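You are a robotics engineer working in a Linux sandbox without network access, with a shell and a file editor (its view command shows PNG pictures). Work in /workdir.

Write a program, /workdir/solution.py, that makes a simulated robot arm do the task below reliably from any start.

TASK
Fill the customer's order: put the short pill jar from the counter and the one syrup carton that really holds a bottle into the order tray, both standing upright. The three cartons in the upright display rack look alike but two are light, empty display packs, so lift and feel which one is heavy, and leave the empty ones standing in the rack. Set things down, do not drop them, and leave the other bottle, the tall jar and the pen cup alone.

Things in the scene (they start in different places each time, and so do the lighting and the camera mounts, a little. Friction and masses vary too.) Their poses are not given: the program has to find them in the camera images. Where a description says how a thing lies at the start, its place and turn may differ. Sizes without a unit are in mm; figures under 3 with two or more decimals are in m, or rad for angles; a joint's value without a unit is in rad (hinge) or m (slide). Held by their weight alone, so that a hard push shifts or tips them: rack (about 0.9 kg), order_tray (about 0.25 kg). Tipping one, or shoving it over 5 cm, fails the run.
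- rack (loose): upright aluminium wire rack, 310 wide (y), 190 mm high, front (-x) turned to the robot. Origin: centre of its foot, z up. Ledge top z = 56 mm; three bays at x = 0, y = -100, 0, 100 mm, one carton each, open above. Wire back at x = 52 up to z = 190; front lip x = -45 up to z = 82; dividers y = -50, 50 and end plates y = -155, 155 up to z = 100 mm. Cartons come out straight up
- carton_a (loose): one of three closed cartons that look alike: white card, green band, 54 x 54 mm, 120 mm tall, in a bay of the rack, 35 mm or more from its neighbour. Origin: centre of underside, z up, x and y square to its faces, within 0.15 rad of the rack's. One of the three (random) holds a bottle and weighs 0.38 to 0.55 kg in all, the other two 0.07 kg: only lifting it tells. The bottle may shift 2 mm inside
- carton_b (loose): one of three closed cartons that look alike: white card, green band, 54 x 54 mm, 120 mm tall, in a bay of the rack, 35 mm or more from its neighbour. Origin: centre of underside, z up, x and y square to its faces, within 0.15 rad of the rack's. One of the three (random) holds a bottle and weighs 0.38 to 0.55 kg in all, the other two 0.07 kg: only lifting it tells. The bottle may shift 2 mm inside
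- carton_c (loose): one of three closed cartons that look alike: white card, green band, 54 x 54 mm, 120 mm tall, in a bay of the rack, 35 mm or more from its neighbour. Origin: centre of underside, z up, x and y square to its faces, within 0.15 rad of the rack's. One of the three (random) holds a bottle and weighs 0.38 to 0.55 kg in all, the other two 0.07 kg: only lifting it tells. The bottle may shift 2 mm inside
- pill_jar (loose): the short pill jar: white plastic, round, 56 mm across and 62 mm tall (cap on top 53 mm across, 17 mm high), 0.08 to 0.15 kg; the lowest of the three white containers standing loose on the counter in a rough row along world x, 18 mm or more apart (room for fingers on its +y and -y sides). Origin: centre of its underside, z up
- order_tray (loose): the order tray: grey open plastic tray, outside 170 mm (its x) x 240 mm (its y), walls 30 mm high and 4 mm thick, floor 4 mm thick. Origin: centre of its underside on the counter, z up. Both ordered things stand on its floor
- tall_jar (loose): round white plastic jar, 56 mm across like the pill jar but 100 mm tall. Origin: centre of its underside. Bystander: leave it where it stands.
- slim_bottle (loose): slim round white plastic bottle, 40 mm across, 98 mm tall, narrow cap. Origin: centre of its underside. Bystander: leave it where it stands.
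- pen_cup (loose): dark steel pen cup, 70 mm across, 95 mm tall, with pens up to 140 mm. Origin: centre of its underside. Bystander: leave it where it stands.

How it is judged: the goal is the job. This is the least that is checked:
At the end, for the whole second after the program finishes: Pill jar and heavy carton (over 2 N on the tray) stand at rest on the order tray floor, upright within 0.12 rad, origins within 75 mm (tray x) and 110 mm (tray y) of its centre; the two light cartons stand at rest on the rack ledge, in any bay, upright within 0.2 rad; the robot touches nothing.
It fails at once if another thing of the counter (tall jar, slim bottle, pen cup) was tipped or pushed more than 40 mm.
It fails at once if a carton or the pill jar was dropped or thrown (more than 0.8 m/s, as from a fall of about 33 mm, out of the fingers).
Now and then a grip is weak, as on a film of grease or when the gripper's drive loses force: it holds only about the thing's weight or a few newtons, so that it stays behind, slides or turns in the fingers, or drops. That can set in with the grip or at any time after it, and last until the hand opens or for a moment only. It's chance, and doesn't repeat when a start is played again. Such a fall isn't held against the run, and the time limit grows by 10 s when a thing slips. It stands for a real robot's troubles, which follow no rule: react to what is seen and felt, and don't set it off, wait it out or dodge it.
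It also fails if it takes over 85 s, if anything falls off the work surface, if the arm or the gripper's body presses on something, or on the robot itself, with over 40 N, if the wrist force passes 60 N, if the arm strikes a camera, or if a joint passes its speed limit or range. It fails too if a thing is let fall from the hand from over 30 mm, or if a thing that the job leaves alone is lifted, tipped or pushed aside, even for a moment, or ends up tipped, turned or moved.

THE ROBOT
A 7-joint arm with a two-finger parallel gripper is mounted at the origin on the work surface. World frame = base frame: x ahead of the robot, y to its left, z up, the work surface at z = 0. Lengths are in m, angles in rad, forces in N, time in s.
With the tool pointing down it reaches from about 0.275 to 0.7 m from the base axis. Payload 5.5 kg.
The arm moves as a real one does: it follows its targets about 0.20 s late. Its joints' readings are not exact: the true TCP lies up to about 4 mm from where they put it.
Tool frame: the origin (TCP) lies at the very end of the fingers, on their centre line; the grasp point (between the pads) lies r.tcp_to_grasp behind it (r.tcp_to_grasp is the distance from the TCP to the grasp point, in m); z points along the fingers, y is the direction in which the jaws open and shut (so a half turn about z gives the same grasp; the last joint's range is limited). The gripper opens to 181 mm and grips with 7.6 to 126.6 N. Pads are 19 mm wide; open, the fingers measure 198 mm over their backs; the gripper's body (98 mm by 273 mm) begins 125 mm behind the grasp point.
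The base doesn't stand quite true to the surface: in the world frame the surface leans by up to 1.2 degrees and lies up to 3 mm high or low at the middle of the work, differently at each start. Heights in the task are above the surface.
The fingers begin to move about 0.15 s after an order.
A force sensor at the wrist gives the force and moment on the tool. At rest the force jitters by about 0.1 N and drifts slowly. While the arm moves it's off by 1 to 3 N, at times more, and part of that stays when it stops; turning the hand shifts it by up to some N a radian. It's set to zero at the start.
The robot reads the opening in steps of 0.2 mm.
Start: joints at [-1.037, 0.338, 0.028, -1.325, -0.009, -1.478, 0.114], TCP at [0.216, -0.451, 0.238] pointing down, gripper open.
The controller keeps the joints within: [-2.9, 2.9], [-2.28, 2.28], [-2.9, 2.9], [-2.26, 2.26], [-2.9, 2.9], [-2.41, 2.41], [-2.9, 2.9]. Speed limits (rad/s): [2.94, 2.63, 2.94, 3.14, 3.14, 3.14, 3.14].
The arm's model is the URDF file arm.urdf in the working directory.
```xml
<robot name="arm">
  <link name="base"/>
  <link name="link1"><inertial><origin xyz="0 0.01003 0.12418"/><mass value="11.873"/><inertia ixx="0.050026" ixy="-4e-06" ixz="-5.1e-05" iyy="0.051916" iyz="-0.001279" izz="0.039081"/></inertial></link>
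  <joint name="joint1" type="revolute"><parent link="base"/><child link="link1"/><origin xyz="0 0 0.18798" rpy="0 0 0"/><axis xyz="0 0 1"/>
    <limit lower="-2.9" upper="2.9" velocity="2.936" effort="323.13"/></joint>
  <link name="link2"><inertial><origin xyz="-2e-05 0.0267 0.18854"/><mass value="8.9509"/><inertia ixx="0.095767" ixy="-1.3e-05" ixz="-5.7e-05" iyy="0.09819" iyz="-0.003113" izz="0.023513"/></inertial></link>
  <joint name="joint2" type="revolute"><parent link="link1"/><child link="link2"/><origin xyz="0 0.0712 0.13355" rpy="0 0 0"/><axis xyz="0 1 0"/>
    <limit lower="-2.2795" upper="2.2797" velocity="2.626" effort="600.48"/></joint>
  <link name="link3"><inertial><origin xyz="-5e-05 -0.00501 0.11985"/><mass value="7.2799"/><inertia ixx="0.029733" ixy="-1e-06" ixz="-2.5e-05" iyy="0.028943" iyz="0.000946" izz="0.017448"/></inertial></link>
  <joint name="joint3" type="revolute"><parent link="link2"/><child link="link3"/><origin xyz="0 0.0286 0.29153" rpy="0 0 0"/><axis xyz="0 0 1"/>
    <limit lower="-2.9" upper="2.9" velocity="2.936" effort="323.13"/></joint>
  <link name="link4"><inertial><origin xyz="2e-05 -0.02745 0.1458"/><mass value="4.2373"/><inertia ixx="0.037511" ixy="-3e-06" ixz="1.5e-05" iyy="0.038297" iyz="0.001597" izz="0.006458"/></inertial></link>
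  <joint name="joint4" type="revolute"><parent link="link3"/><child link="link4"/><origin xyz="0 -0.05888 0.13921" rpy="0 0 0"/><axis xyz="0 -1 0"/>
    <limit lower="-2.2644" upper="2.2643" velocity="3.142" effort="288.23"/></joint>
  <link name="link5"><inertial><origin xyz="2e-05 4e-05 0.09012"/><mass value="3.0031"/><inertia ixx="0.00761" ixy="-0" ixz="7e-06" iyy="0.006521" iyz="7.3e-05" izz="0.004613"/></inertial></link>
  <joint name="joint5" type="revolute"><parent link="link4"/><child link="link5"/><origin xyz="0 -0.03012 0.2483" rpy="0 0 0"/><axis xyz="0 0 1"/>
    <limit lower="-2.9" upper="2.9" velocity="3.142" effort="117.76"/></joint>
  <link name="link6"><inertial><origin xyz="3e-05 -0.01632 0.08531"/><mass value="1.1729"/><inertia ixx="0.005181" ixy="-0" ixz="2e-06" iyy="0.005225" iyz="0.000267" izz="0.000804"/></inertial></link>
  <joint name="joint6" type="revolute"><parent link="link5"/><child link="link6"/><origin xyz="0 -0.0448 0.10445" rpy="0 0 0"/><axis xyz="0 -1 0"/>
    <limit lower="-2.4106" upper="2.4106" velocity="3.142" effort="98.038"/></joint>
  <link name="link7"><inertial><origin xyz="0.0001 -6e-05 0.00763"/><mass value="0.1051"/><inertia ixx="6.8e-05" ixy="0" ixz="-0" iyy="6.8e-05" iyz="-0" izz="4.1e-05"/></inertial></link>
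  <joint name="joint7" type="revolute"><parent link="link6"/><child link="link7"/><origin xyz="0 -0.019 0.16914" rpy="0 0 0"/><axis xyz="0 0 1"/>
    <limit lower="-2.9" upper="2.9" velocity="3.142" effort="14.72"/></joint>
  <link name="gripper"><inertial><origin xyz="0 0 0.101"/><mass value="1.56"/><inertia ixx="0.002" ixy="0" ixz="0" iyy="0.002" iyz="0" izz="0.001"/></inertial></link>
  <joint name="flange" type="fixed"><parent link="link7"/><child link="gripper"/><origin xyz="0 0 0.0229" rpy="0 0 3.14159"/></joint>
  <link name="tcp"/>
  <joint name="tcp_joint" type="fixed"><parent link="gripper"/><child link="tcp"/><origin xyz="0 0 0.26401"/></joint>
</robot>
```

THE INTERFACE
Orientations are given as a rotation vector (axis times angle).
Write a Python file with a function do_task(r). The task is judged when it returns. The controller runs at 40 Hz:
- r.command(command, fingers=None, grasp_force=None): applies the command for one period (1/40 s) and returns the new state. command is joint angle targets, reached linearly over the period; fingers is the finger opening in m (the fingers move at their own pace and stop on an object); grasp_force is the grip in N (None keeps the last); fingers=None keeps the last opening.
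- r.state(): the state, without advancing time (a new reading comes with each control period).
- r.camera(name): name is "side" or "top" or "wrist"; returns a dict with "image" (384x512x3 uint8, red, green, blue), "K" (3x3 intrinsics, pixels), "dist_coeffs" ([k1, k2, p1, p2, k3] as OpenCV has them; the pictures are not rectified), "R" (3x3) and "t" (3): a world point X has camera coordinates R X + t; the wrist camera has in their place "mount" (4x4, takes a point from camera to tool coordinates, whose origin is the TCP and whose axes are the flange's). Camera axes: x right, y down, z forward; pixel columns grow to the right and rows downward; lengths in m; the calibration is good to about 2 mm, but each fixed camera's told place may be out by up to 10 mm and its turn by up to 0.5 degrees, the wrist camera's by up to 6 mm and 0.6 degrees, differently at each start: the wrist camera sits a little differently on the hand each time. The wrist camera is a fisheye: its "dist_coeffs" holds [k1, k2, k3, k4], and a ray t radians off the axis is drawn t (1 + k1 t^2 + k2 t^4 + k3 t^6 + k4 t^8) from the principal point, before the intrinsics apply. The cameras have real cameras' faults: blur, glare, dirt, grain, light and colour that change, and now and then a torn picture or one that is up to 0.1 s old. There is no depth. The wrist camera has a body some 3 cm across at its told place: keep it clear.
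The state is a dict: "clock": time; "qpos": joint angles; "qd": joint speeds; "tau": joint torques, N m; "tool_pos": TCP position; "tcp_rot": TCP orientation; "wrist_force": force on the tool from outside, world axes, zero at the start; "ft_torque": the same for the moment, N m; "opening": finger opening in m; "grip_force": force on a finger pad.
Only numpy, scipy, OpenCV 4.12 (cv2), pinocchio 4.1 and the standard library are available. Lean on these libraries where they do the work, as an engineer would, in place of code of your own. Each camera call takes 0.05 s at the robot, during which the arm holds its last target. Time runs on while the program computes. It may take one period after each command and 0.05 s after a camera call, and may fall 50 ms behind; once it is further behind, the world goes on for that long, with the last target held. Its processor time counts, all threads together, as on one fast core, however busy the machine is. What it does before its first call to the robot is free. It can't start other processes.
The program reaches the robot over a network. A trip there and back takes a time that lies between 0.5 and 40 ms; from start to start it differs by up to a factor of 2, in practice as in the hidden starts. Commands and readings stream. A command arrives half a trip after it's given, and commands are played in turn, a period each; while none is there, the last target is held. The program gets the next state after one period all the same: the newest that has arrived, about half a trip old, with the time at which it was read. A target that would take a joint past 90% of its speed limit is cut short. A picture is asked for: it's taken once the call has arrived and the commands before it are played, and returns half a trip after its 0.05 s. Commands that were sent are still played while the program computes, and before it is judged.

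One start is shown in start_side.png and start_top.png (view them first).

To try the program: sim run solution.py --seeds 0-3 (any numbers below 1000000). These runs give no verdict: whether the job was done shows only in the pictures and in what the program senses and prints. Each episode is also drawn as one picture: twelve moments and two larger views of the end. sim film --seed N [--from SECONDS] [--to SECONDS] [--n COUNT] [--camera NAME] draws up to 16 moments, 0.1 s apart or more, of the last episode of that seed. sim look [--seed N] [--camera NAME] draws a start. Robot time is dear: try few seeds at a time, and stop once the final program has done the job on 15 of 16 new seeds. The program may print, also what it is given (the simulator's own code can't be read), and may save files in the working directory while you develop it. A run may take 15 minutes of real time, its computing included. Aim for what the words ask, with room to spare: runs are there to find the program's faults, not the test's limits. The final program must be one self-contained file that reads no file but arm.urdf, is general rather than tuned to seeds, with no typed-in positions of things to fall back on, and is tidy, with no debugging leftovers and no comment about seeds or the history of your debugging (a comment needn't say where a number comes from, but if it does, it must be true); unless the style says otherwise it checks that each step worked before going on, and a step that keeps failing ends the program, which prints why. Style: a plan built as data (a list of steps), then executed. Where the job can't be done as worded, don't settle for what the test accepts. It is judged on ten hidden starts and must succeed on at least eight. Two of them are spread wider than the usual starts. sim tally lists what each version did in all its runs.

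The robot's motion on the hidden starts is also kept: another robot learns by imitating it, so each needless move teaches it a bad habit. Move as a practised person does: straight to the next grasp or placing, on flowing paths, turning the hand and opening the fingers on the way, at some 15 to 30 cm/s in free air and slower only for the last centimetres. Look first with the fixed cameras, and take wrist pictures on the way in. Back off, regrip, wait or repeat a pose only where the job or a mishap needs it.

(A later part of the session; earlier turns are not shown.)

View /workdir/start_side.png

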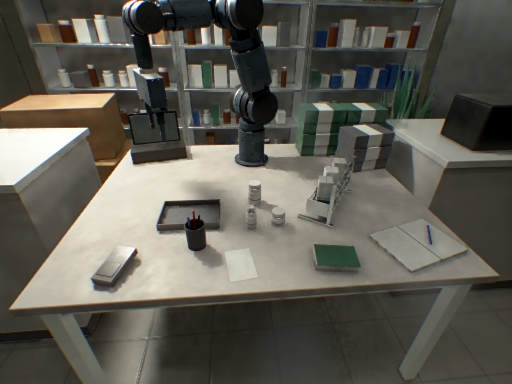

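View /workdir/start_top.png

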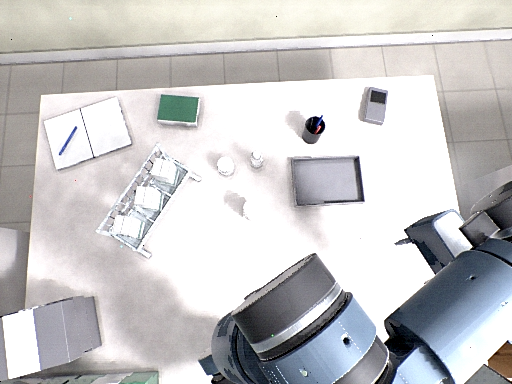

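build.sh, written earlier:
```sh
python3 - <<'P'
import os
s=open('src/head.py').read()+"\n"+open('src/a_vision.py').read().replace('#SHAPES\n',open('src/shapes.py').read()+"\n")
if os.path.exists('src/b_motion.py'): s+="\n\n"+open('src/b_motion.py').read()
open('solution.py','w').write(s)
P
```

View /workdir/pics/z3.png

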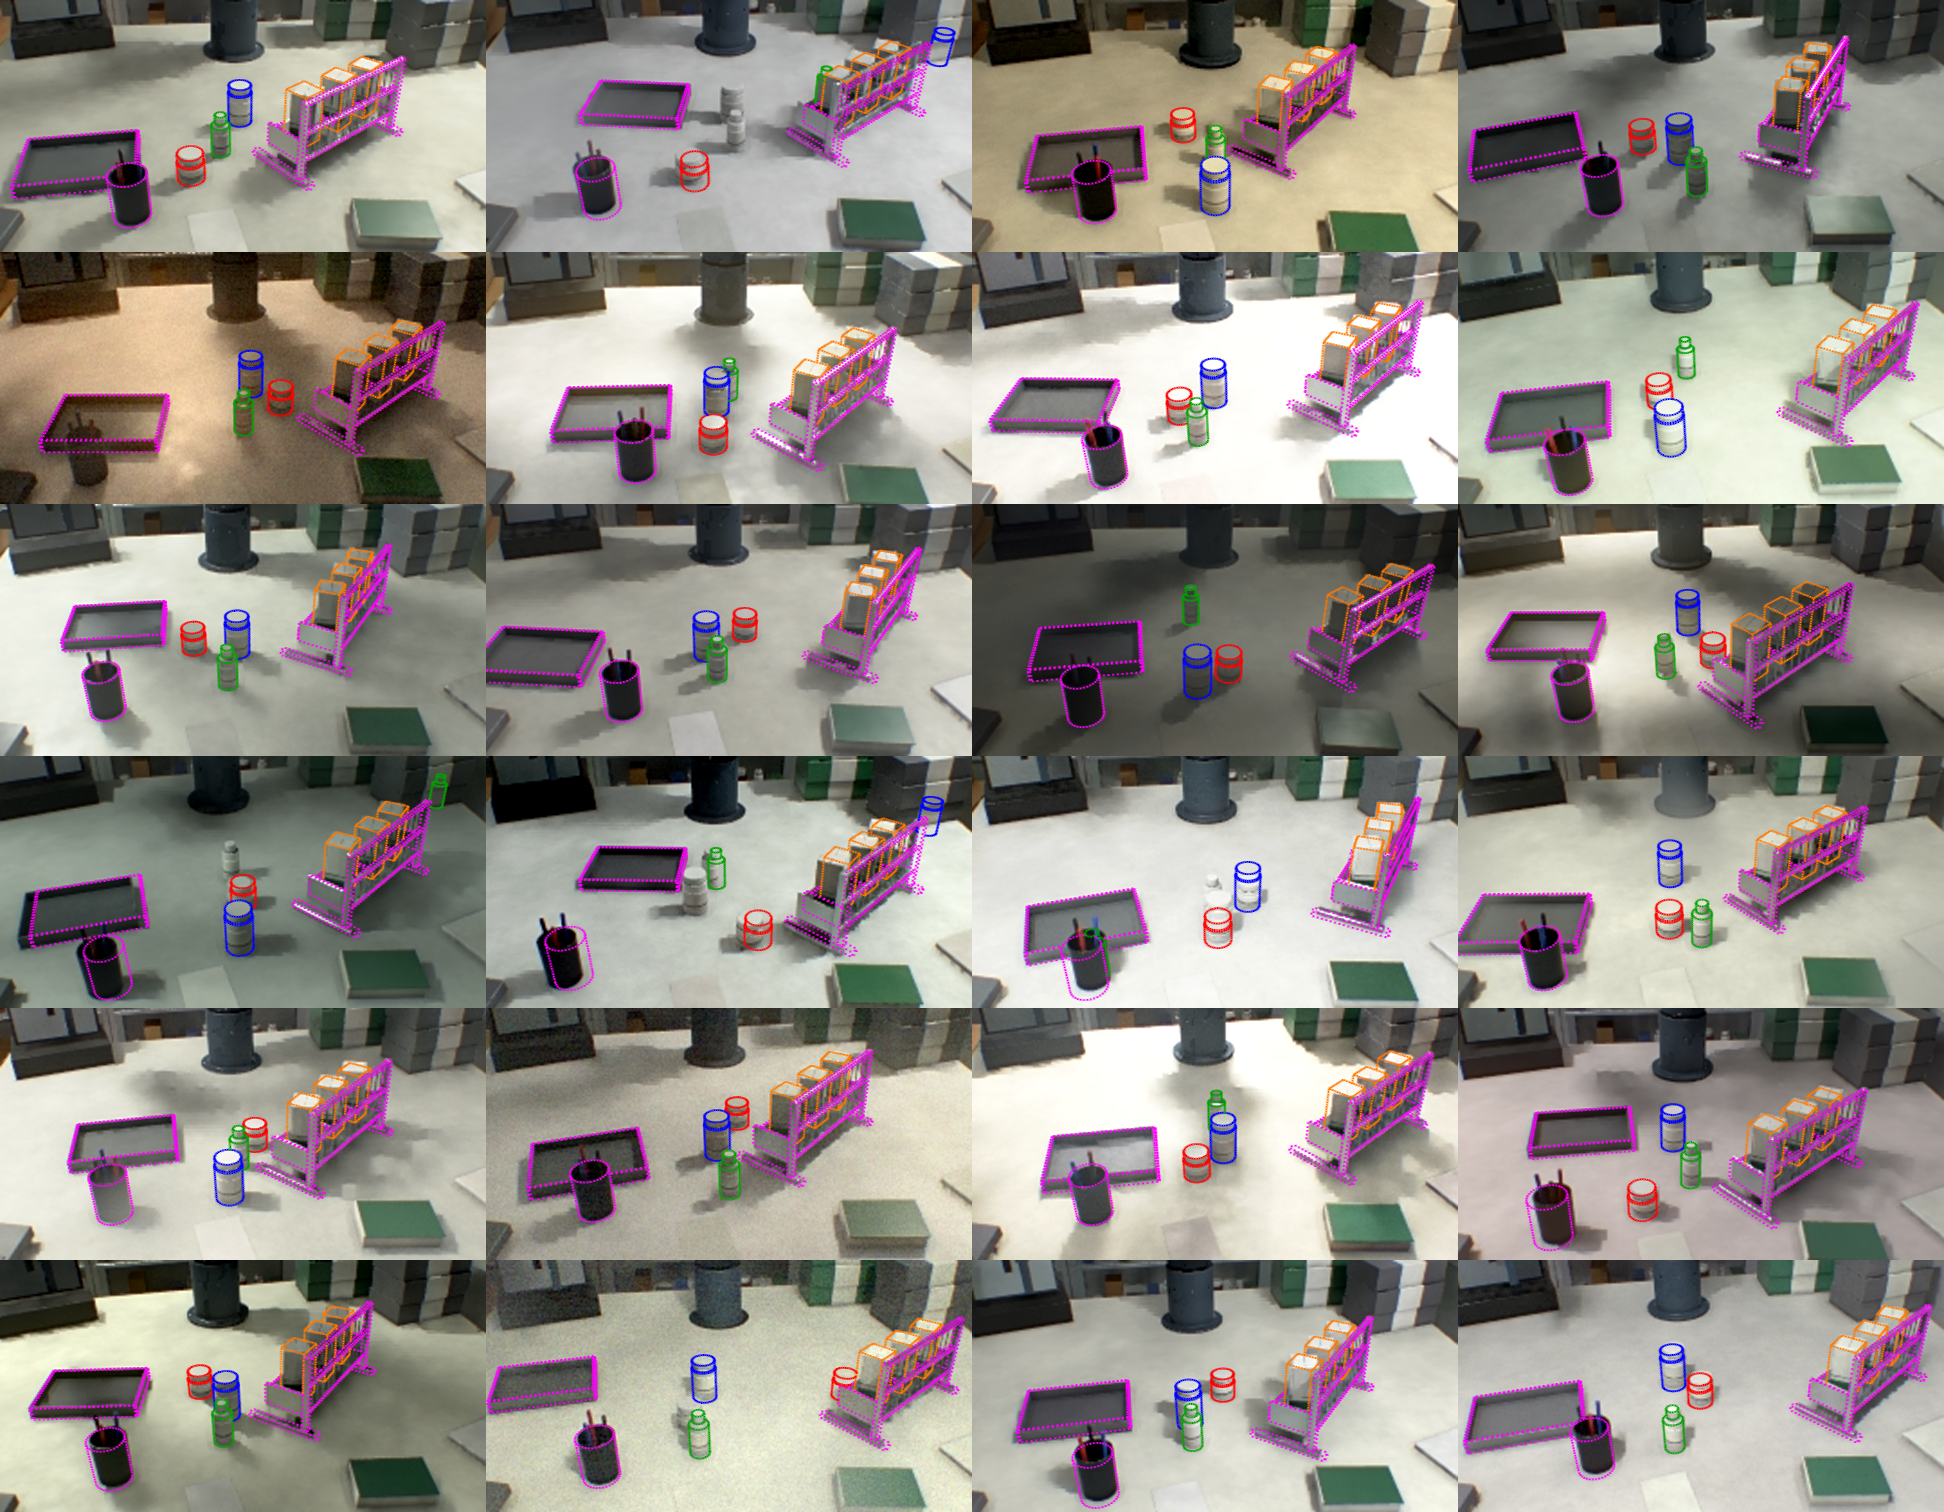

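```bash
cd /workdir; cat > avg.py <<'E'
from tv import *
SC=pickle.load(open('sc.pkl','rb'))
good=[0,2,3,5,6,7,8,9,10,15,16,17,18,20] if len(sys.argv)<2 else range(len(SC))
def rect(name,vi,fn,ur,vr,f=4,face=False):
    u=np.arange(ur[0],ur[1],1/f);v=np.arange(vr[1],vr[0],-1/f);U,V=np.meshgrid(u,v);P=np.stack(fn(U,V),-1)/1000;acc=0
    for i in good:
        sc=SC[i];vw=sc.views[vi];T=sc.where(name,vw.frame)
        if face:
            e=np.linalg.inv(T)[:3,3];T=T@S.pose(yaw=np.arctan2(e[1],e[0]))
        px=vw.project(S.moved(T,P));I=cv2.remap(vw.grey.astype(np.float32),px.real.astype('f'),px.imag.astype('f'),cv2.INTER_CUBIC)
        acc=acc+(I-I.mean())/I.std()
    acc=cv2.cvtColor(cv2.normalize(acc,None,0,255,cv2.NORM_MINMAX).astype(np.uint8),cv2.COLOR_GRAY2BGR)
    for a in range(-200,220,10):
        x=int((a-ur[0])*f);y=int((vr[1]-a)*f)
        for b in range(-200,220,10): cv2.circle(acc,(x,int((vr[1]-b)*f)),2 if a%50==0 and b%50==0 else 0,(0,0,255),-1)
        if a%50==0: cv2.putText(acc,str(a),(x,12),0,.4,(0,255,255));cv2.putText(acc,str(a),(0,y),0,.4,(0,255,255))
    return acc
def row(I):
    h=max(i.shape[0] for i in I); return np.hstack([np.pad(i,((0,h-i.shape[0]),(0,4),(0,0))) for i in I])
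def col(I):
    h=max(i.shape[1] for i in I); return np.vstack([np.pad(i,((0,4),(0,h-i.shape[1]),(0,0))) for i in I])
o=lambda U,c:0*U+c
a=row([rect('rack',1,lambda U,V:(U,o(U,-160),V),(-110,110),(-20,210),2.8),rect('rack',1,lambda U,V:(o(U,58),U,V),(-180,180),(-20,210),2.8)])
b=row([rect('rack',0,lambda U,V:(V,-U,o(U,z)),(-180,180),(-110,90),2.4) for z in (188,82)])
c=row([rect('rack',0,lambda U,V:(V,-U,o(U,10)),(-180,180),(-110,90),2.4),rect('tray',0,lambda U,V:(V,-U,o(U,30)),(-140,140),(-100,100),2.4)])
def cyl(r): return lambda U,V:(np.sqrt(np.maximum(r*r-U*U,0)),U,V)
d=row([rect(n,1,cyl(r),(-45,45),(-15,135 if n!='cup' else 150),3,True) for n,r in (('pill jar',28),('tall jar',28),('slim bottle',20),('cup',35))]+[rect('tray',1,lambda U,V:(o(U,85),U,V),(-130,130),(-20,120),2.5)])
cv2.imwrite('pics/z.png',col([a,b,c,d]))
E
python3 avg.py
```

View /workdir/pics/z.png

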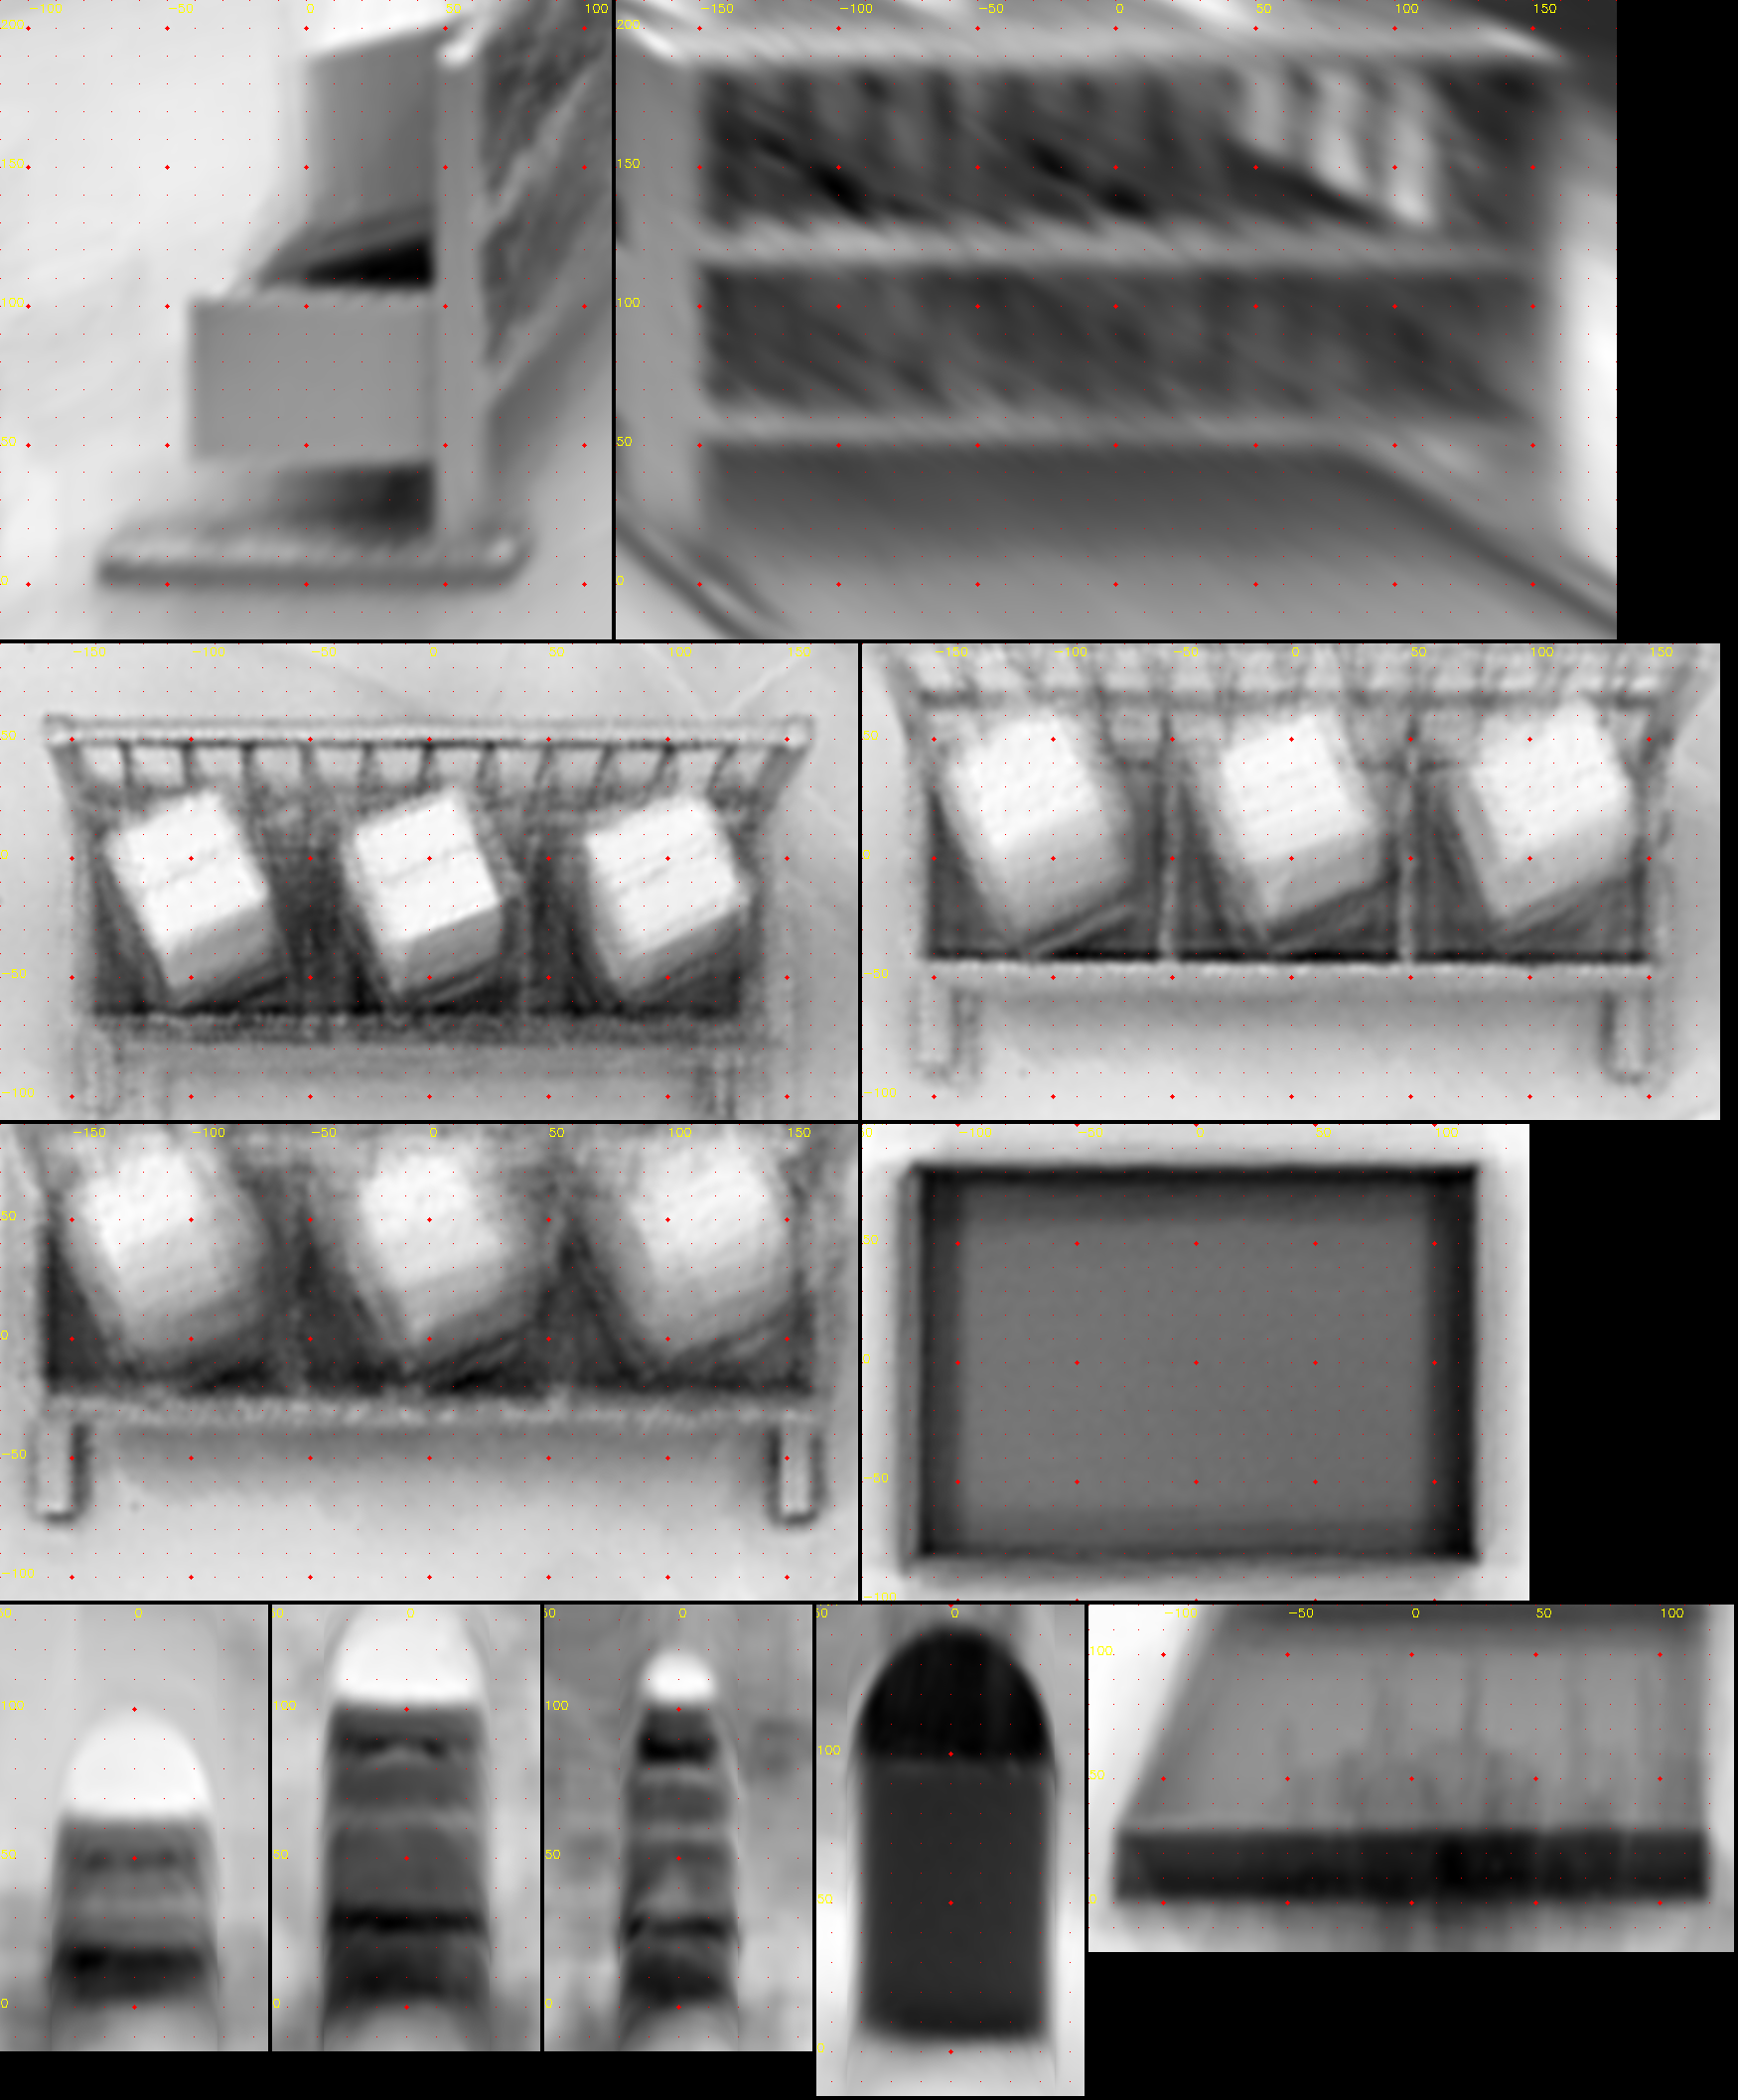

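```bash
cd /workdir; cat > src/shapes.py <<'E'
RACK_BOXES = mirrored((-75, 75, 146, 164, 0, 10), (46, 58, 149, 161, 10, 190), (-45, 46, 153, 157, 44, 100),
                      (-43, 48, 48, 52, 56, 100)) + [
    (48, 56, -149, 149, 182, 190), (48, 56, -149, 149, 116, 124), (-47, -43, -153, 153, 50, 82),
    (-43, 56, -153, 153, 50, 56)]
RACK = Shape(RACK_BOXES, step=10)
FULL_RACK = Shape(RACK_BOXES, hidden=[(-30, 30, y - 30, y + 30, 56, 176) for y in (-100, 0, 100)], step=10)
CARTON = Shape([(-27, 27, -27, 27, 0, 120)], tone=1)
TRAY = Shape(mirrored((-85, 85, 116, 120, 0, 30)) + [(-85, -81, -120, 120, 0, 30), (81, 85, -120, 120, 0, 30)],
             hidden=[(-85, 85, -120, 120, 0, 4)], step=10, tone=-1)
CUP = Shape(cylinders=[(35, 0, 95)], tone=-1)
JARS = {"pill jar": Shape(cylinders=[(28, 0, 42), (26.5, 45, 62)], rings=[(28, 16)], step=5, tone=1),
        "tall jar": Shape(cylinders=[(28, 0, 80), (26.5, 83, 100)], rings=[(28, 27), (28, 62)], step=5, tone=1),
        "slim bottle": Shape(cylinders=[(20, 0, 74), (13, 82, 98)], rings=[(20, 26), (20, 56)], step=5, tone=1)}
FOOTPRINTS = {"tray": (0.085, 0.12), "rack": (0.05, 0.16), "cup": (0.025, 0.025)}
E
python3 - <<'E'
s=open('src/a_vision.py').read()
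def rep(a,b):
    global s
    assert s.count(a)==1,(s.count(a),a); s=s.replace(a,b)
def between(a,b,new):
    global s
    i=s.index(a); j=s.index(b,i); s=s[:i]+new+s[j:]
between('    `hidden` boxes block','        self.boxes =','''    `hidden` boxes block the view and the hand, but their edges are not looked for; `rings` (radius, z)
    are label borders. `tone` is 1 for a white thing, whose top is its brightest face, and -1 for a
    thing darker than what lies behind it."""

    def __init__(self, boxes=(), cylinders=(), hidden=(), rings=(), step=6.0, tone=0):
        self.tone, self.top = tone, max([b[-1] for b in (*boxes, *cylinders, *hidden)]) / 1000
''')
between('        for radius, z0, z1 in self.cylinders:\n            angle','    def hides','''        circles = [(radius, z, up) for radius, z0, z1 in self.cylinders for z, up in ((z0, -1), (z1, 1))]
        for radius, z, up in circles + [(radius / 1000, z / 1000, -1) for radius, z in rings]:
            angle = np.linspace(0, 2 * np.pi, int(2 * np.pi * radius / self.step), endpoint=False)
            out = np.c_[np.cos(angle), np.sin(angle), 0 * angle]
            rows.append(np.stack([radius * out + z * UP, np.cross(UP, out), out, 0 * out + up * UP], 1))
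        self.creases = np.concatenate(rows)

    def edges(self, eye):
        """The edges seen from `eye`, in the shape's frame: points, tangents, and how surely the picture
        is brighter (1) or darker (-1) on the side that View.normals points to."""
        found = [self.creases]
        span = np.hypot(*eye[:2])
        for radius, z0, z1 in self.cylinders if span > 0.3 * eye[2] else ():
            n = int((z1 - z0) / self.step)
            for side in (-1, 1):
                a = np.arctan2(eye[1], eye[0]) + side * np.arccos(min(1, radius / span))
                out, line = np.array([np.cos(a), np.sin(a), 0]), np.zeros((n, 4, 3))
                line[:, 0] = radius * out + np.linspace(z0, z1, 2 * n + 1)[1::2, None] * UP
                line[:, 1:] = UP, out + (eye * (1, 1, 0)) / span, out - (eye * (1, 1, 0)) / span
                found.append(line)
        found = np.concatenate(found)
        facing = np.einsum("nij,nj->ni", found[:, 2:], eye - found[:, 0]) > 0
        keep = np.flatnonzero(facing.any(1))
        keep = keep[~self.hides(found[keep, 0], eye)]
        points, tangents, first, second = found[keep].transpose(1, 0, 2)
        across, outline = np.cross(points - eye, tangents), ~facing[keep].all(1)
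        if self.tone < 0:
            polarity = outline * np.sign((across * (first + second)).sum(1))
        else:
            on_top = np.abs(points[:, 2] - self.top) < 1e-6
            polarity = self.tone * on_top * np.where(outline, 0.6, 1) * -np.sign((across * (first + second) * (1, 1, 0)).sum(1))
        return points, tangents, polarity

''')
rep('''        self.fields = {0: cv2.merge([(gx * gx - gy * gy) * scale, 2 * gx * gy * scale])}''',
'''        signed = np.sqrt(power) * scale
        self.fields = {0: cv2.merge([(gx * gx - gy * gy) * scale, 2 * gx * gy * scale, gx * signed, gy * signed])}
        self.busy = cv2.GaussianBlur(power * scale, (0, 0), 4)''')
rep('def response(self, pixel, normal, blur=0','def response(self, pixel, normal, polarity, blur=0')
rep('''        double = normal * normal
        return f[..., 0] * double.real + f[..., 1] * double.imag''','''        polarity = polarity.astype(np.float32) / 2
        double, single = normal * normal * (1 - np.abs(polarity)), normal * polarity
        return f[..., 0] * double.real + f[..., 1] * double.imag + f[..., 2] * single.real + f[..., 3] * single.imag''')
rep('points, tangents = self.shape[name].edges(','points, tangents, polarity = self.shape[name].edges(')
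rep('return points[keep], tangents[keep]','return points[keep], tangents[keep], polarity[keep]')
rep('points, tangents = self.visible_edges(','points, tangents, polarity = self.visible_edges(')
rep('points, tangents = points[::every], tangents[::every]','points, tangents, polarity = points[::every], tangents[::every], polarity[::every]')
rep('normal[:, None], mode=cv2.INTER_CUBIC)','normal[:, None], polarity[:, None],\n                                mode=cv2.INTER_CUBIC)')
rep('points, tangents = shape.edges(np.array([rel[group].real.mean(), rel[group].imag.mean(), eye[2]]))','middle = rel[group].mean()\n                points, tangents, polarity = shape.edges(np.array([middle.real, middle.imag, eye[2]]))')
rep('view.response(pixel, normal, blur)','view.response(pixel, normal, polarity[pick], blur)')
rep('def score(self, views, shape, places, blur, count):','def score(self, views, base, shape, places, blur, count):')
rep('(x, y, yaw) on the counter, from','(x, y, yaw) in frame `base`, from')
rep('''            T = self.where("counter", view.frame)
            eye = np.linalg.inv(T)[:3, 3]
            rel''','''            T = self.where(base, view.frame)
            eye = np.linalg.inv(T)[:3, 3]
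            rel''')
rep('def search(self, views, shape, places, step, keep):','def search(self, views, base, shape, places, step, keep):')
rep('self.score(views, shape,','self.score(views, base, shape,')
rep('((48, 200), (96, 60), (200, keep))','((40, 20 + 10 * keep), (80, 6 + 3 * keep), (200, keep))')
between('def reachable','class Scene','')
between('    def adopt','    def best_row','''    def adopt(self, name, parent, shape, place, sigma, turn=0.0):
        """Start a thing at a place that a search gave."""
        self.put(name, parent, pose(*place[:2], 0, place[2]), (sigma, sigma, 0, 0, 0, turn), shape)

    def find(self, shape, step, turns=(0.0,), share=0.3, keep=1):
        """Search the hand's reach for a shape, turned by one of `turns` from the direction to the robot."""
        xy = grid(np.arange(0.15, 0.8, step), np.arange(-0.8, 0.8, step))
        xy = xy[np.abs(np.hypot(*xy.T) - 0.54) < 0.26]
        for name, half in FOOTPRINTS.items():
            if name in self.shape:
                local = moved(self.where("counter", name), np.c_[xy, 0 * xy[:, 0]])[:, :2]
                xy = xy[np.linalg.norm(np.maximum(np.abs(local) - half, 0), axis=1) > 0.015]
        busy = 0.0
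        for view in self.views:
            pixel = view.project(moved(self.where("counter", view.frame), np.c_[xy, np.full(len(xy), shape.top / 2)]))
            busy += ndimage.map_coordinates(view.busy, [pixel.imag, pixel.real], order=0)
        xy = xy[busy >= np.quantile(busy, 1 - share)]
        places = np.c_[np.repeat(xy, len(turns), 0), (np.arctan2(xy[:, 1], xy[:, 0])[:, None] + turns).ravel()]
        return self.search(self.views, "counter", shape, places, (step, step, turns[-1] - turns[-min(2, len(turns))]), keep)[0]

    def fit(self, *names):
        for name in names:
            self.quality[name] = [self.fuse(view, name) for view in self.views]

    def survey(self):
        """Find everything in the fixed cameras' pictures."""
        self.quality = {}
        self.adopt("tray", "counter", TRAY, self.find(TRAY, 0.022, np.arange(16) * np.pi / 16, share=1)[0], 0.012, 0.04)
        self.fit("tray")
        self.adopt("cup", "counter", CUP, self.find(CUP, 0.014, share=0.6, keep=2)[0], 0.008)
        self.fit("cup")
        self.adopt("rack", "counter", FULL_RACK, self.find(FULL_RACK, 0.012, np.arange(-9, 10) * 0.09, share=0.15, keep=4)[0], 0.008, 0.03)
        self.fit("rack")
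        self.shape["rack"] = RACK
        self.put("ledge", "rack", pose(z=LEDGE), np.zeros(6))
        for name, y in zip(CARTONS, BAYS):
            self.adopt(name, "ledge", CARTON, self.find_carton(self.views[:1], y), 0.003, 0.06)
        self.fit(*CARTONS)
        options = [self.find(shape, 0.008, keep=6) for shape in JARS.values()]
        for (name, shape), place in zip(JARS.items(), self.best_row(options)):
            self.adopt(name, "counter", shape, place, 0.004)
        self.fit(*JARS)
        return self.quality

    def find_carton(self, views, bay):
        shifts = np.arange(-2, 3) * 0.006
        places = grid(shifts, bay + shifts, np.arange(-5, 5) * np.pi / 20)
        x, y, yaw = self.search(views, "ledge", CARTON, places, (0.006, 0.006, np.pi / 20), 1)[0][0]
        return x, y, (yaw + np.pi / 4) % (np.pi / 2) - np.pi / 4

''')
rep('[len(p) for p, _ in edges]','[len(e[0]) for e in edges]')
rep('[p + spots[item] for item, (p, _) in zip(items, edges)]','[e[0] + spots[item] for item, e in zip(items, edges)]')
rep('np.concatenate([t for _, t in edges])','np.concatenate([e[1] for e in edges])')
rep('normal[None], 0.5)','normal[None], np.concatenate([e[2] for e in edges]), 0.5)')
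open('src/a_vision.py','w').write(s)
E
sed -i 's/p,_=sc.visible_edges(v,n)/p=sc.visible_edges(v,n)[0]/; s/np.round(sc.dbg))/np.round(sc.dbg),np.array([S.yaw_of(sc.local[c]) for c in ("rack",)+S.CARTONS]).round(2))/' tv.py
sh build.sh; python3 tv.py
```

View /workdir/pics/z3.png

```text
0 1.37s tray 0.48/0.58 cup 0.63/0.45 rack 0.42/0.43 righ 0.45/0.53 midd 0.48/0.41 left 0.50/0.48 pill 0.48/0.44 tall 0.48/0.42 slim 0.42/0.32 [230. 180.] [0.6  0.45 0.26 0.31]
1 1.37s tray 0.48/0.58 cup 0.62/0.14 rack 0.43/0.26 righ 0.53/0.11 midd 0.46/0.21 left 0.47/0.26 pill 0.47/0.08 tall 0.15/0.29 slim 0.22/0.30 [93. 89.] [0.64 0.27 0.31 0.42]
2 1.15s tray 0.47/0.51 cup 0.50/0.40 rack 0.39/0.40 righ 0.55/0.46 midd 0.47/0.49 left 0.46/0.46 pill 0.52/0.38 tall 0.37/0.38 slim 0.34/0.41 [188. 150.] [0.84 0.33 0.4  0.5 ]
3 1.26s tray 0.50/0.59 cup 0.67/0.56 rack 0.45/0.49 righ 0.51/0.43 midd 0.46/0.50 left 0.55/0.51 pill 0.43/0.38 tall 0.43/0.41 slim 0.38/0.40 [195. 160.] [0.98 0.37 0.42 0.4 ]
4 1.34s tray 0.48/0.58 cup 0.55/0.26 rack 0.43/0.33 righ 0.52/0.39 midd 0.48/0.28 left 0.58/0.40 pill 0.43/0.30 tall 0.34/0.40 slim 0.32/0.46 [171. 139.] [0.63 0.34 0.39 0.37]
5 1.31s tray 0.51/0.64 cup 0.68/0.49 rack 0.36/0.43 righ 0.57/0.37 midd 0.51/0.31 left 0.55/0.41 pill 0.29/0.51 tall 0.35/0.28 slim 0.40/0.33 [154. 126.] [0.75 0.35 0.5  0.49]
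6 1.31s tray 0.50/0.60 cup 0.59/0.47 rack 0.45/0.41 righ 0.49/0.49 midd 0.55/0.60 left 0.56/0.47 pill 0.47/0.33 tall 0.39/0.36 slim 0.35/0.30 [187. 164.] [0.71 0.3  0.29 0.48]
7 1.23s tray 0.52/0.54 cup 0.53/0.50 rack 0.44/0.40 righ 0.45/0.48 midd 0.37/0.46 left 0.51/0.46 pill 0.44/0.33 tall 0.36/0.35 slim 0.38/0.30 [170. 141.] [0.69 0.47 0.35 0.39]
8 1.06s tray 0.51/0.70 cup 0.60/0.56 rack 0.32/0.38 righ 0.25/0.52 midd 0.38/0.46 left 0.45/0.37 pill 0.40/0.43 tall 0.40/0.39 slim 0.35/0.45 [192. 164.] [0.92 0.37 0.3  0.41]
9 0.93s tray 0.46/0.71 cup 0.59/0.49 rack 0.34/0.42 righ 0.37/0.58 midd 0.42/0.55 left 0.39/0.53 pill 0.19/0.39 tall 0.19/0.40 slim 0.20/0.40 [101.  92.] [0.91 0.5  0.31 0.48]
10 1.35s tray 0.49/0.65 cup 0.66/0.57 rack 0.41/0.45 righ 0.58/0.50 midd 0.59/0.40 left 0.53/0.50 pill 0.51/0.35 tall 0.45/0.41 slim 0.41/0.44 [224. 174.] [0.66 0.51 0.35 0.5 ]
11 1.33s tray 0.29/0.68 cup 0.63/0.51 rack 0.27/0.36 righ 0.11/0.29 midd 0.23/0.27 left 0.38/0.33 pill 0.00/0.28 tall 0.00/0.43 slim 0.19/0.20 [66. 65.] [ 0.61 -0.    0.41  0.46]
12 1.29s tray 0.60/0.59 cup 0.48/0.52 rack 0.41/0.36 righ 0.53/0.42 midd 0.43/0.42 left 0.52/0.42 pill 0.54/0.34 tall 0.41/0.37 slim 0.38/0.30 [173. 143.] [0.68 0.31 0.38 0.39]
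13 1.39s tray 0.56/0.62 cup 0.61/0.30 rack 0.41/0.37 righ 0.52/0.51 midd 0.41/0.41 left 0.50/0.48 pill 0.45/0.30 tall 0.33/0.34 slim 0.37/0.14 [128. 106.] [0.7  0.27 0.46 0.38]
14 1.40s tray 0.50/0.53 cup 0.51/0.40 rack 0.41/0.43 righ 0.46/0.37 midd 0.46/0.48 left 0.54/0.61 pill 0.40/0.32 tall 0.36/0.30 slim 0.39/0.23 [153. 139.] [0.95 0.43 0.26 0.4 ]
15 1.32s tray 0.61/0.54 cup 0.28/0.17 rack 0.36/0.37 righ 0.56/0.45 midd 0.56/0.50 left 0.59/0.42 pill 0.42/0.31 tall 0.40/0.34 slim 0.38/0.34 [174. 146.] [0.62 0.32 0.48 0.48]
16 1.27s tray 0.60/0.62 cup 0.60/0.54 rack 0.35/0.37 righ 0.52/0.65 midd 0.57/0.51 left 0.62/0.54 pill 0.46/0.42 tall 0.36/0.36 slim 0.35/0.26 [169. 125.] [0.75 0.5  0.44 0.51]
17 1.43s tray 0.54/0.61 cup 0.65/0.48 rack 0.42/0.41 righ 0.52/0.55 midd 0.50/0.35 left 0.62/0.38 pill 0.45/0.32 tall 0.40/0.36 slim 0.37/0.36 [172. 153.] [0.75 0.45 0.43 0.32]
18 1.27s tray 0.50/0.62 cup 0.58/0.43 rack 0.41/0.39 righ 0.41/0.42 midd 0.46/0.33 left 0.47/0.46 pill 0.36/0.39 tall 0.43/0.42 slim 0.54/0.36 [208. 189.] [0.63 0.43 0.46 0.33]
19 1.54s tray 0.61/0.70 cup 0.56/0.54 rack 0.38/0.37 righ 0.56/0.49 midd 0.64/0.47 left 0.57/0.47 pill 0.51/0.39 tall 0.44/0.45 slim 0.35/0.36 [206. 165.] [0.63 0.4  0.38 0.42]
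20 1.45s tray 0.44/0.63 cup 0.66/0.49 rack 0.33/0.38 righ 0.40/0.54 midd 0.36/0.39 left 0.46/0.35 pill 0.48/0.38 tall 0.36/0.38 slim 0.36/0.44 [192. 162.] [0.82 0.51 0.35 0.45]
21 1.53s tray 0.40/0.56 cup 0.65/0.50 rack 0.41/0.36 righ 0.38/0.37 midd 0.46/0.39 left 0.52/0.43 pill 0.43/0.23 tall 0.33/0.28 slim 0.37/0.36 [143. 132.] [0.64 0.15 0.39 0.44]
22 1.49s tray 0.44/0.54 cup 0.63/0.29 rack 0.43/0.36 righ 0.44/0.41 midd 0.44/0.57 left 0.41/0.35 pill 0.39/0.31 tall 0.43/0.28 slim 0.34/0.33 [147. 126.] [0.86 0.46 0.29 0.47]
23 1.64s tray 0.57/0.54 cup 0.49/0.51 rack 0.45/0.38 righ 0.49/0.50 midd 0.57/0.51 left 0.52/0.54 pill 0.47/0.39 tall 0.46/0.35 slim 0.33/0.32 [201. 172.] [0.64 0.33 0.37 0.38]
```

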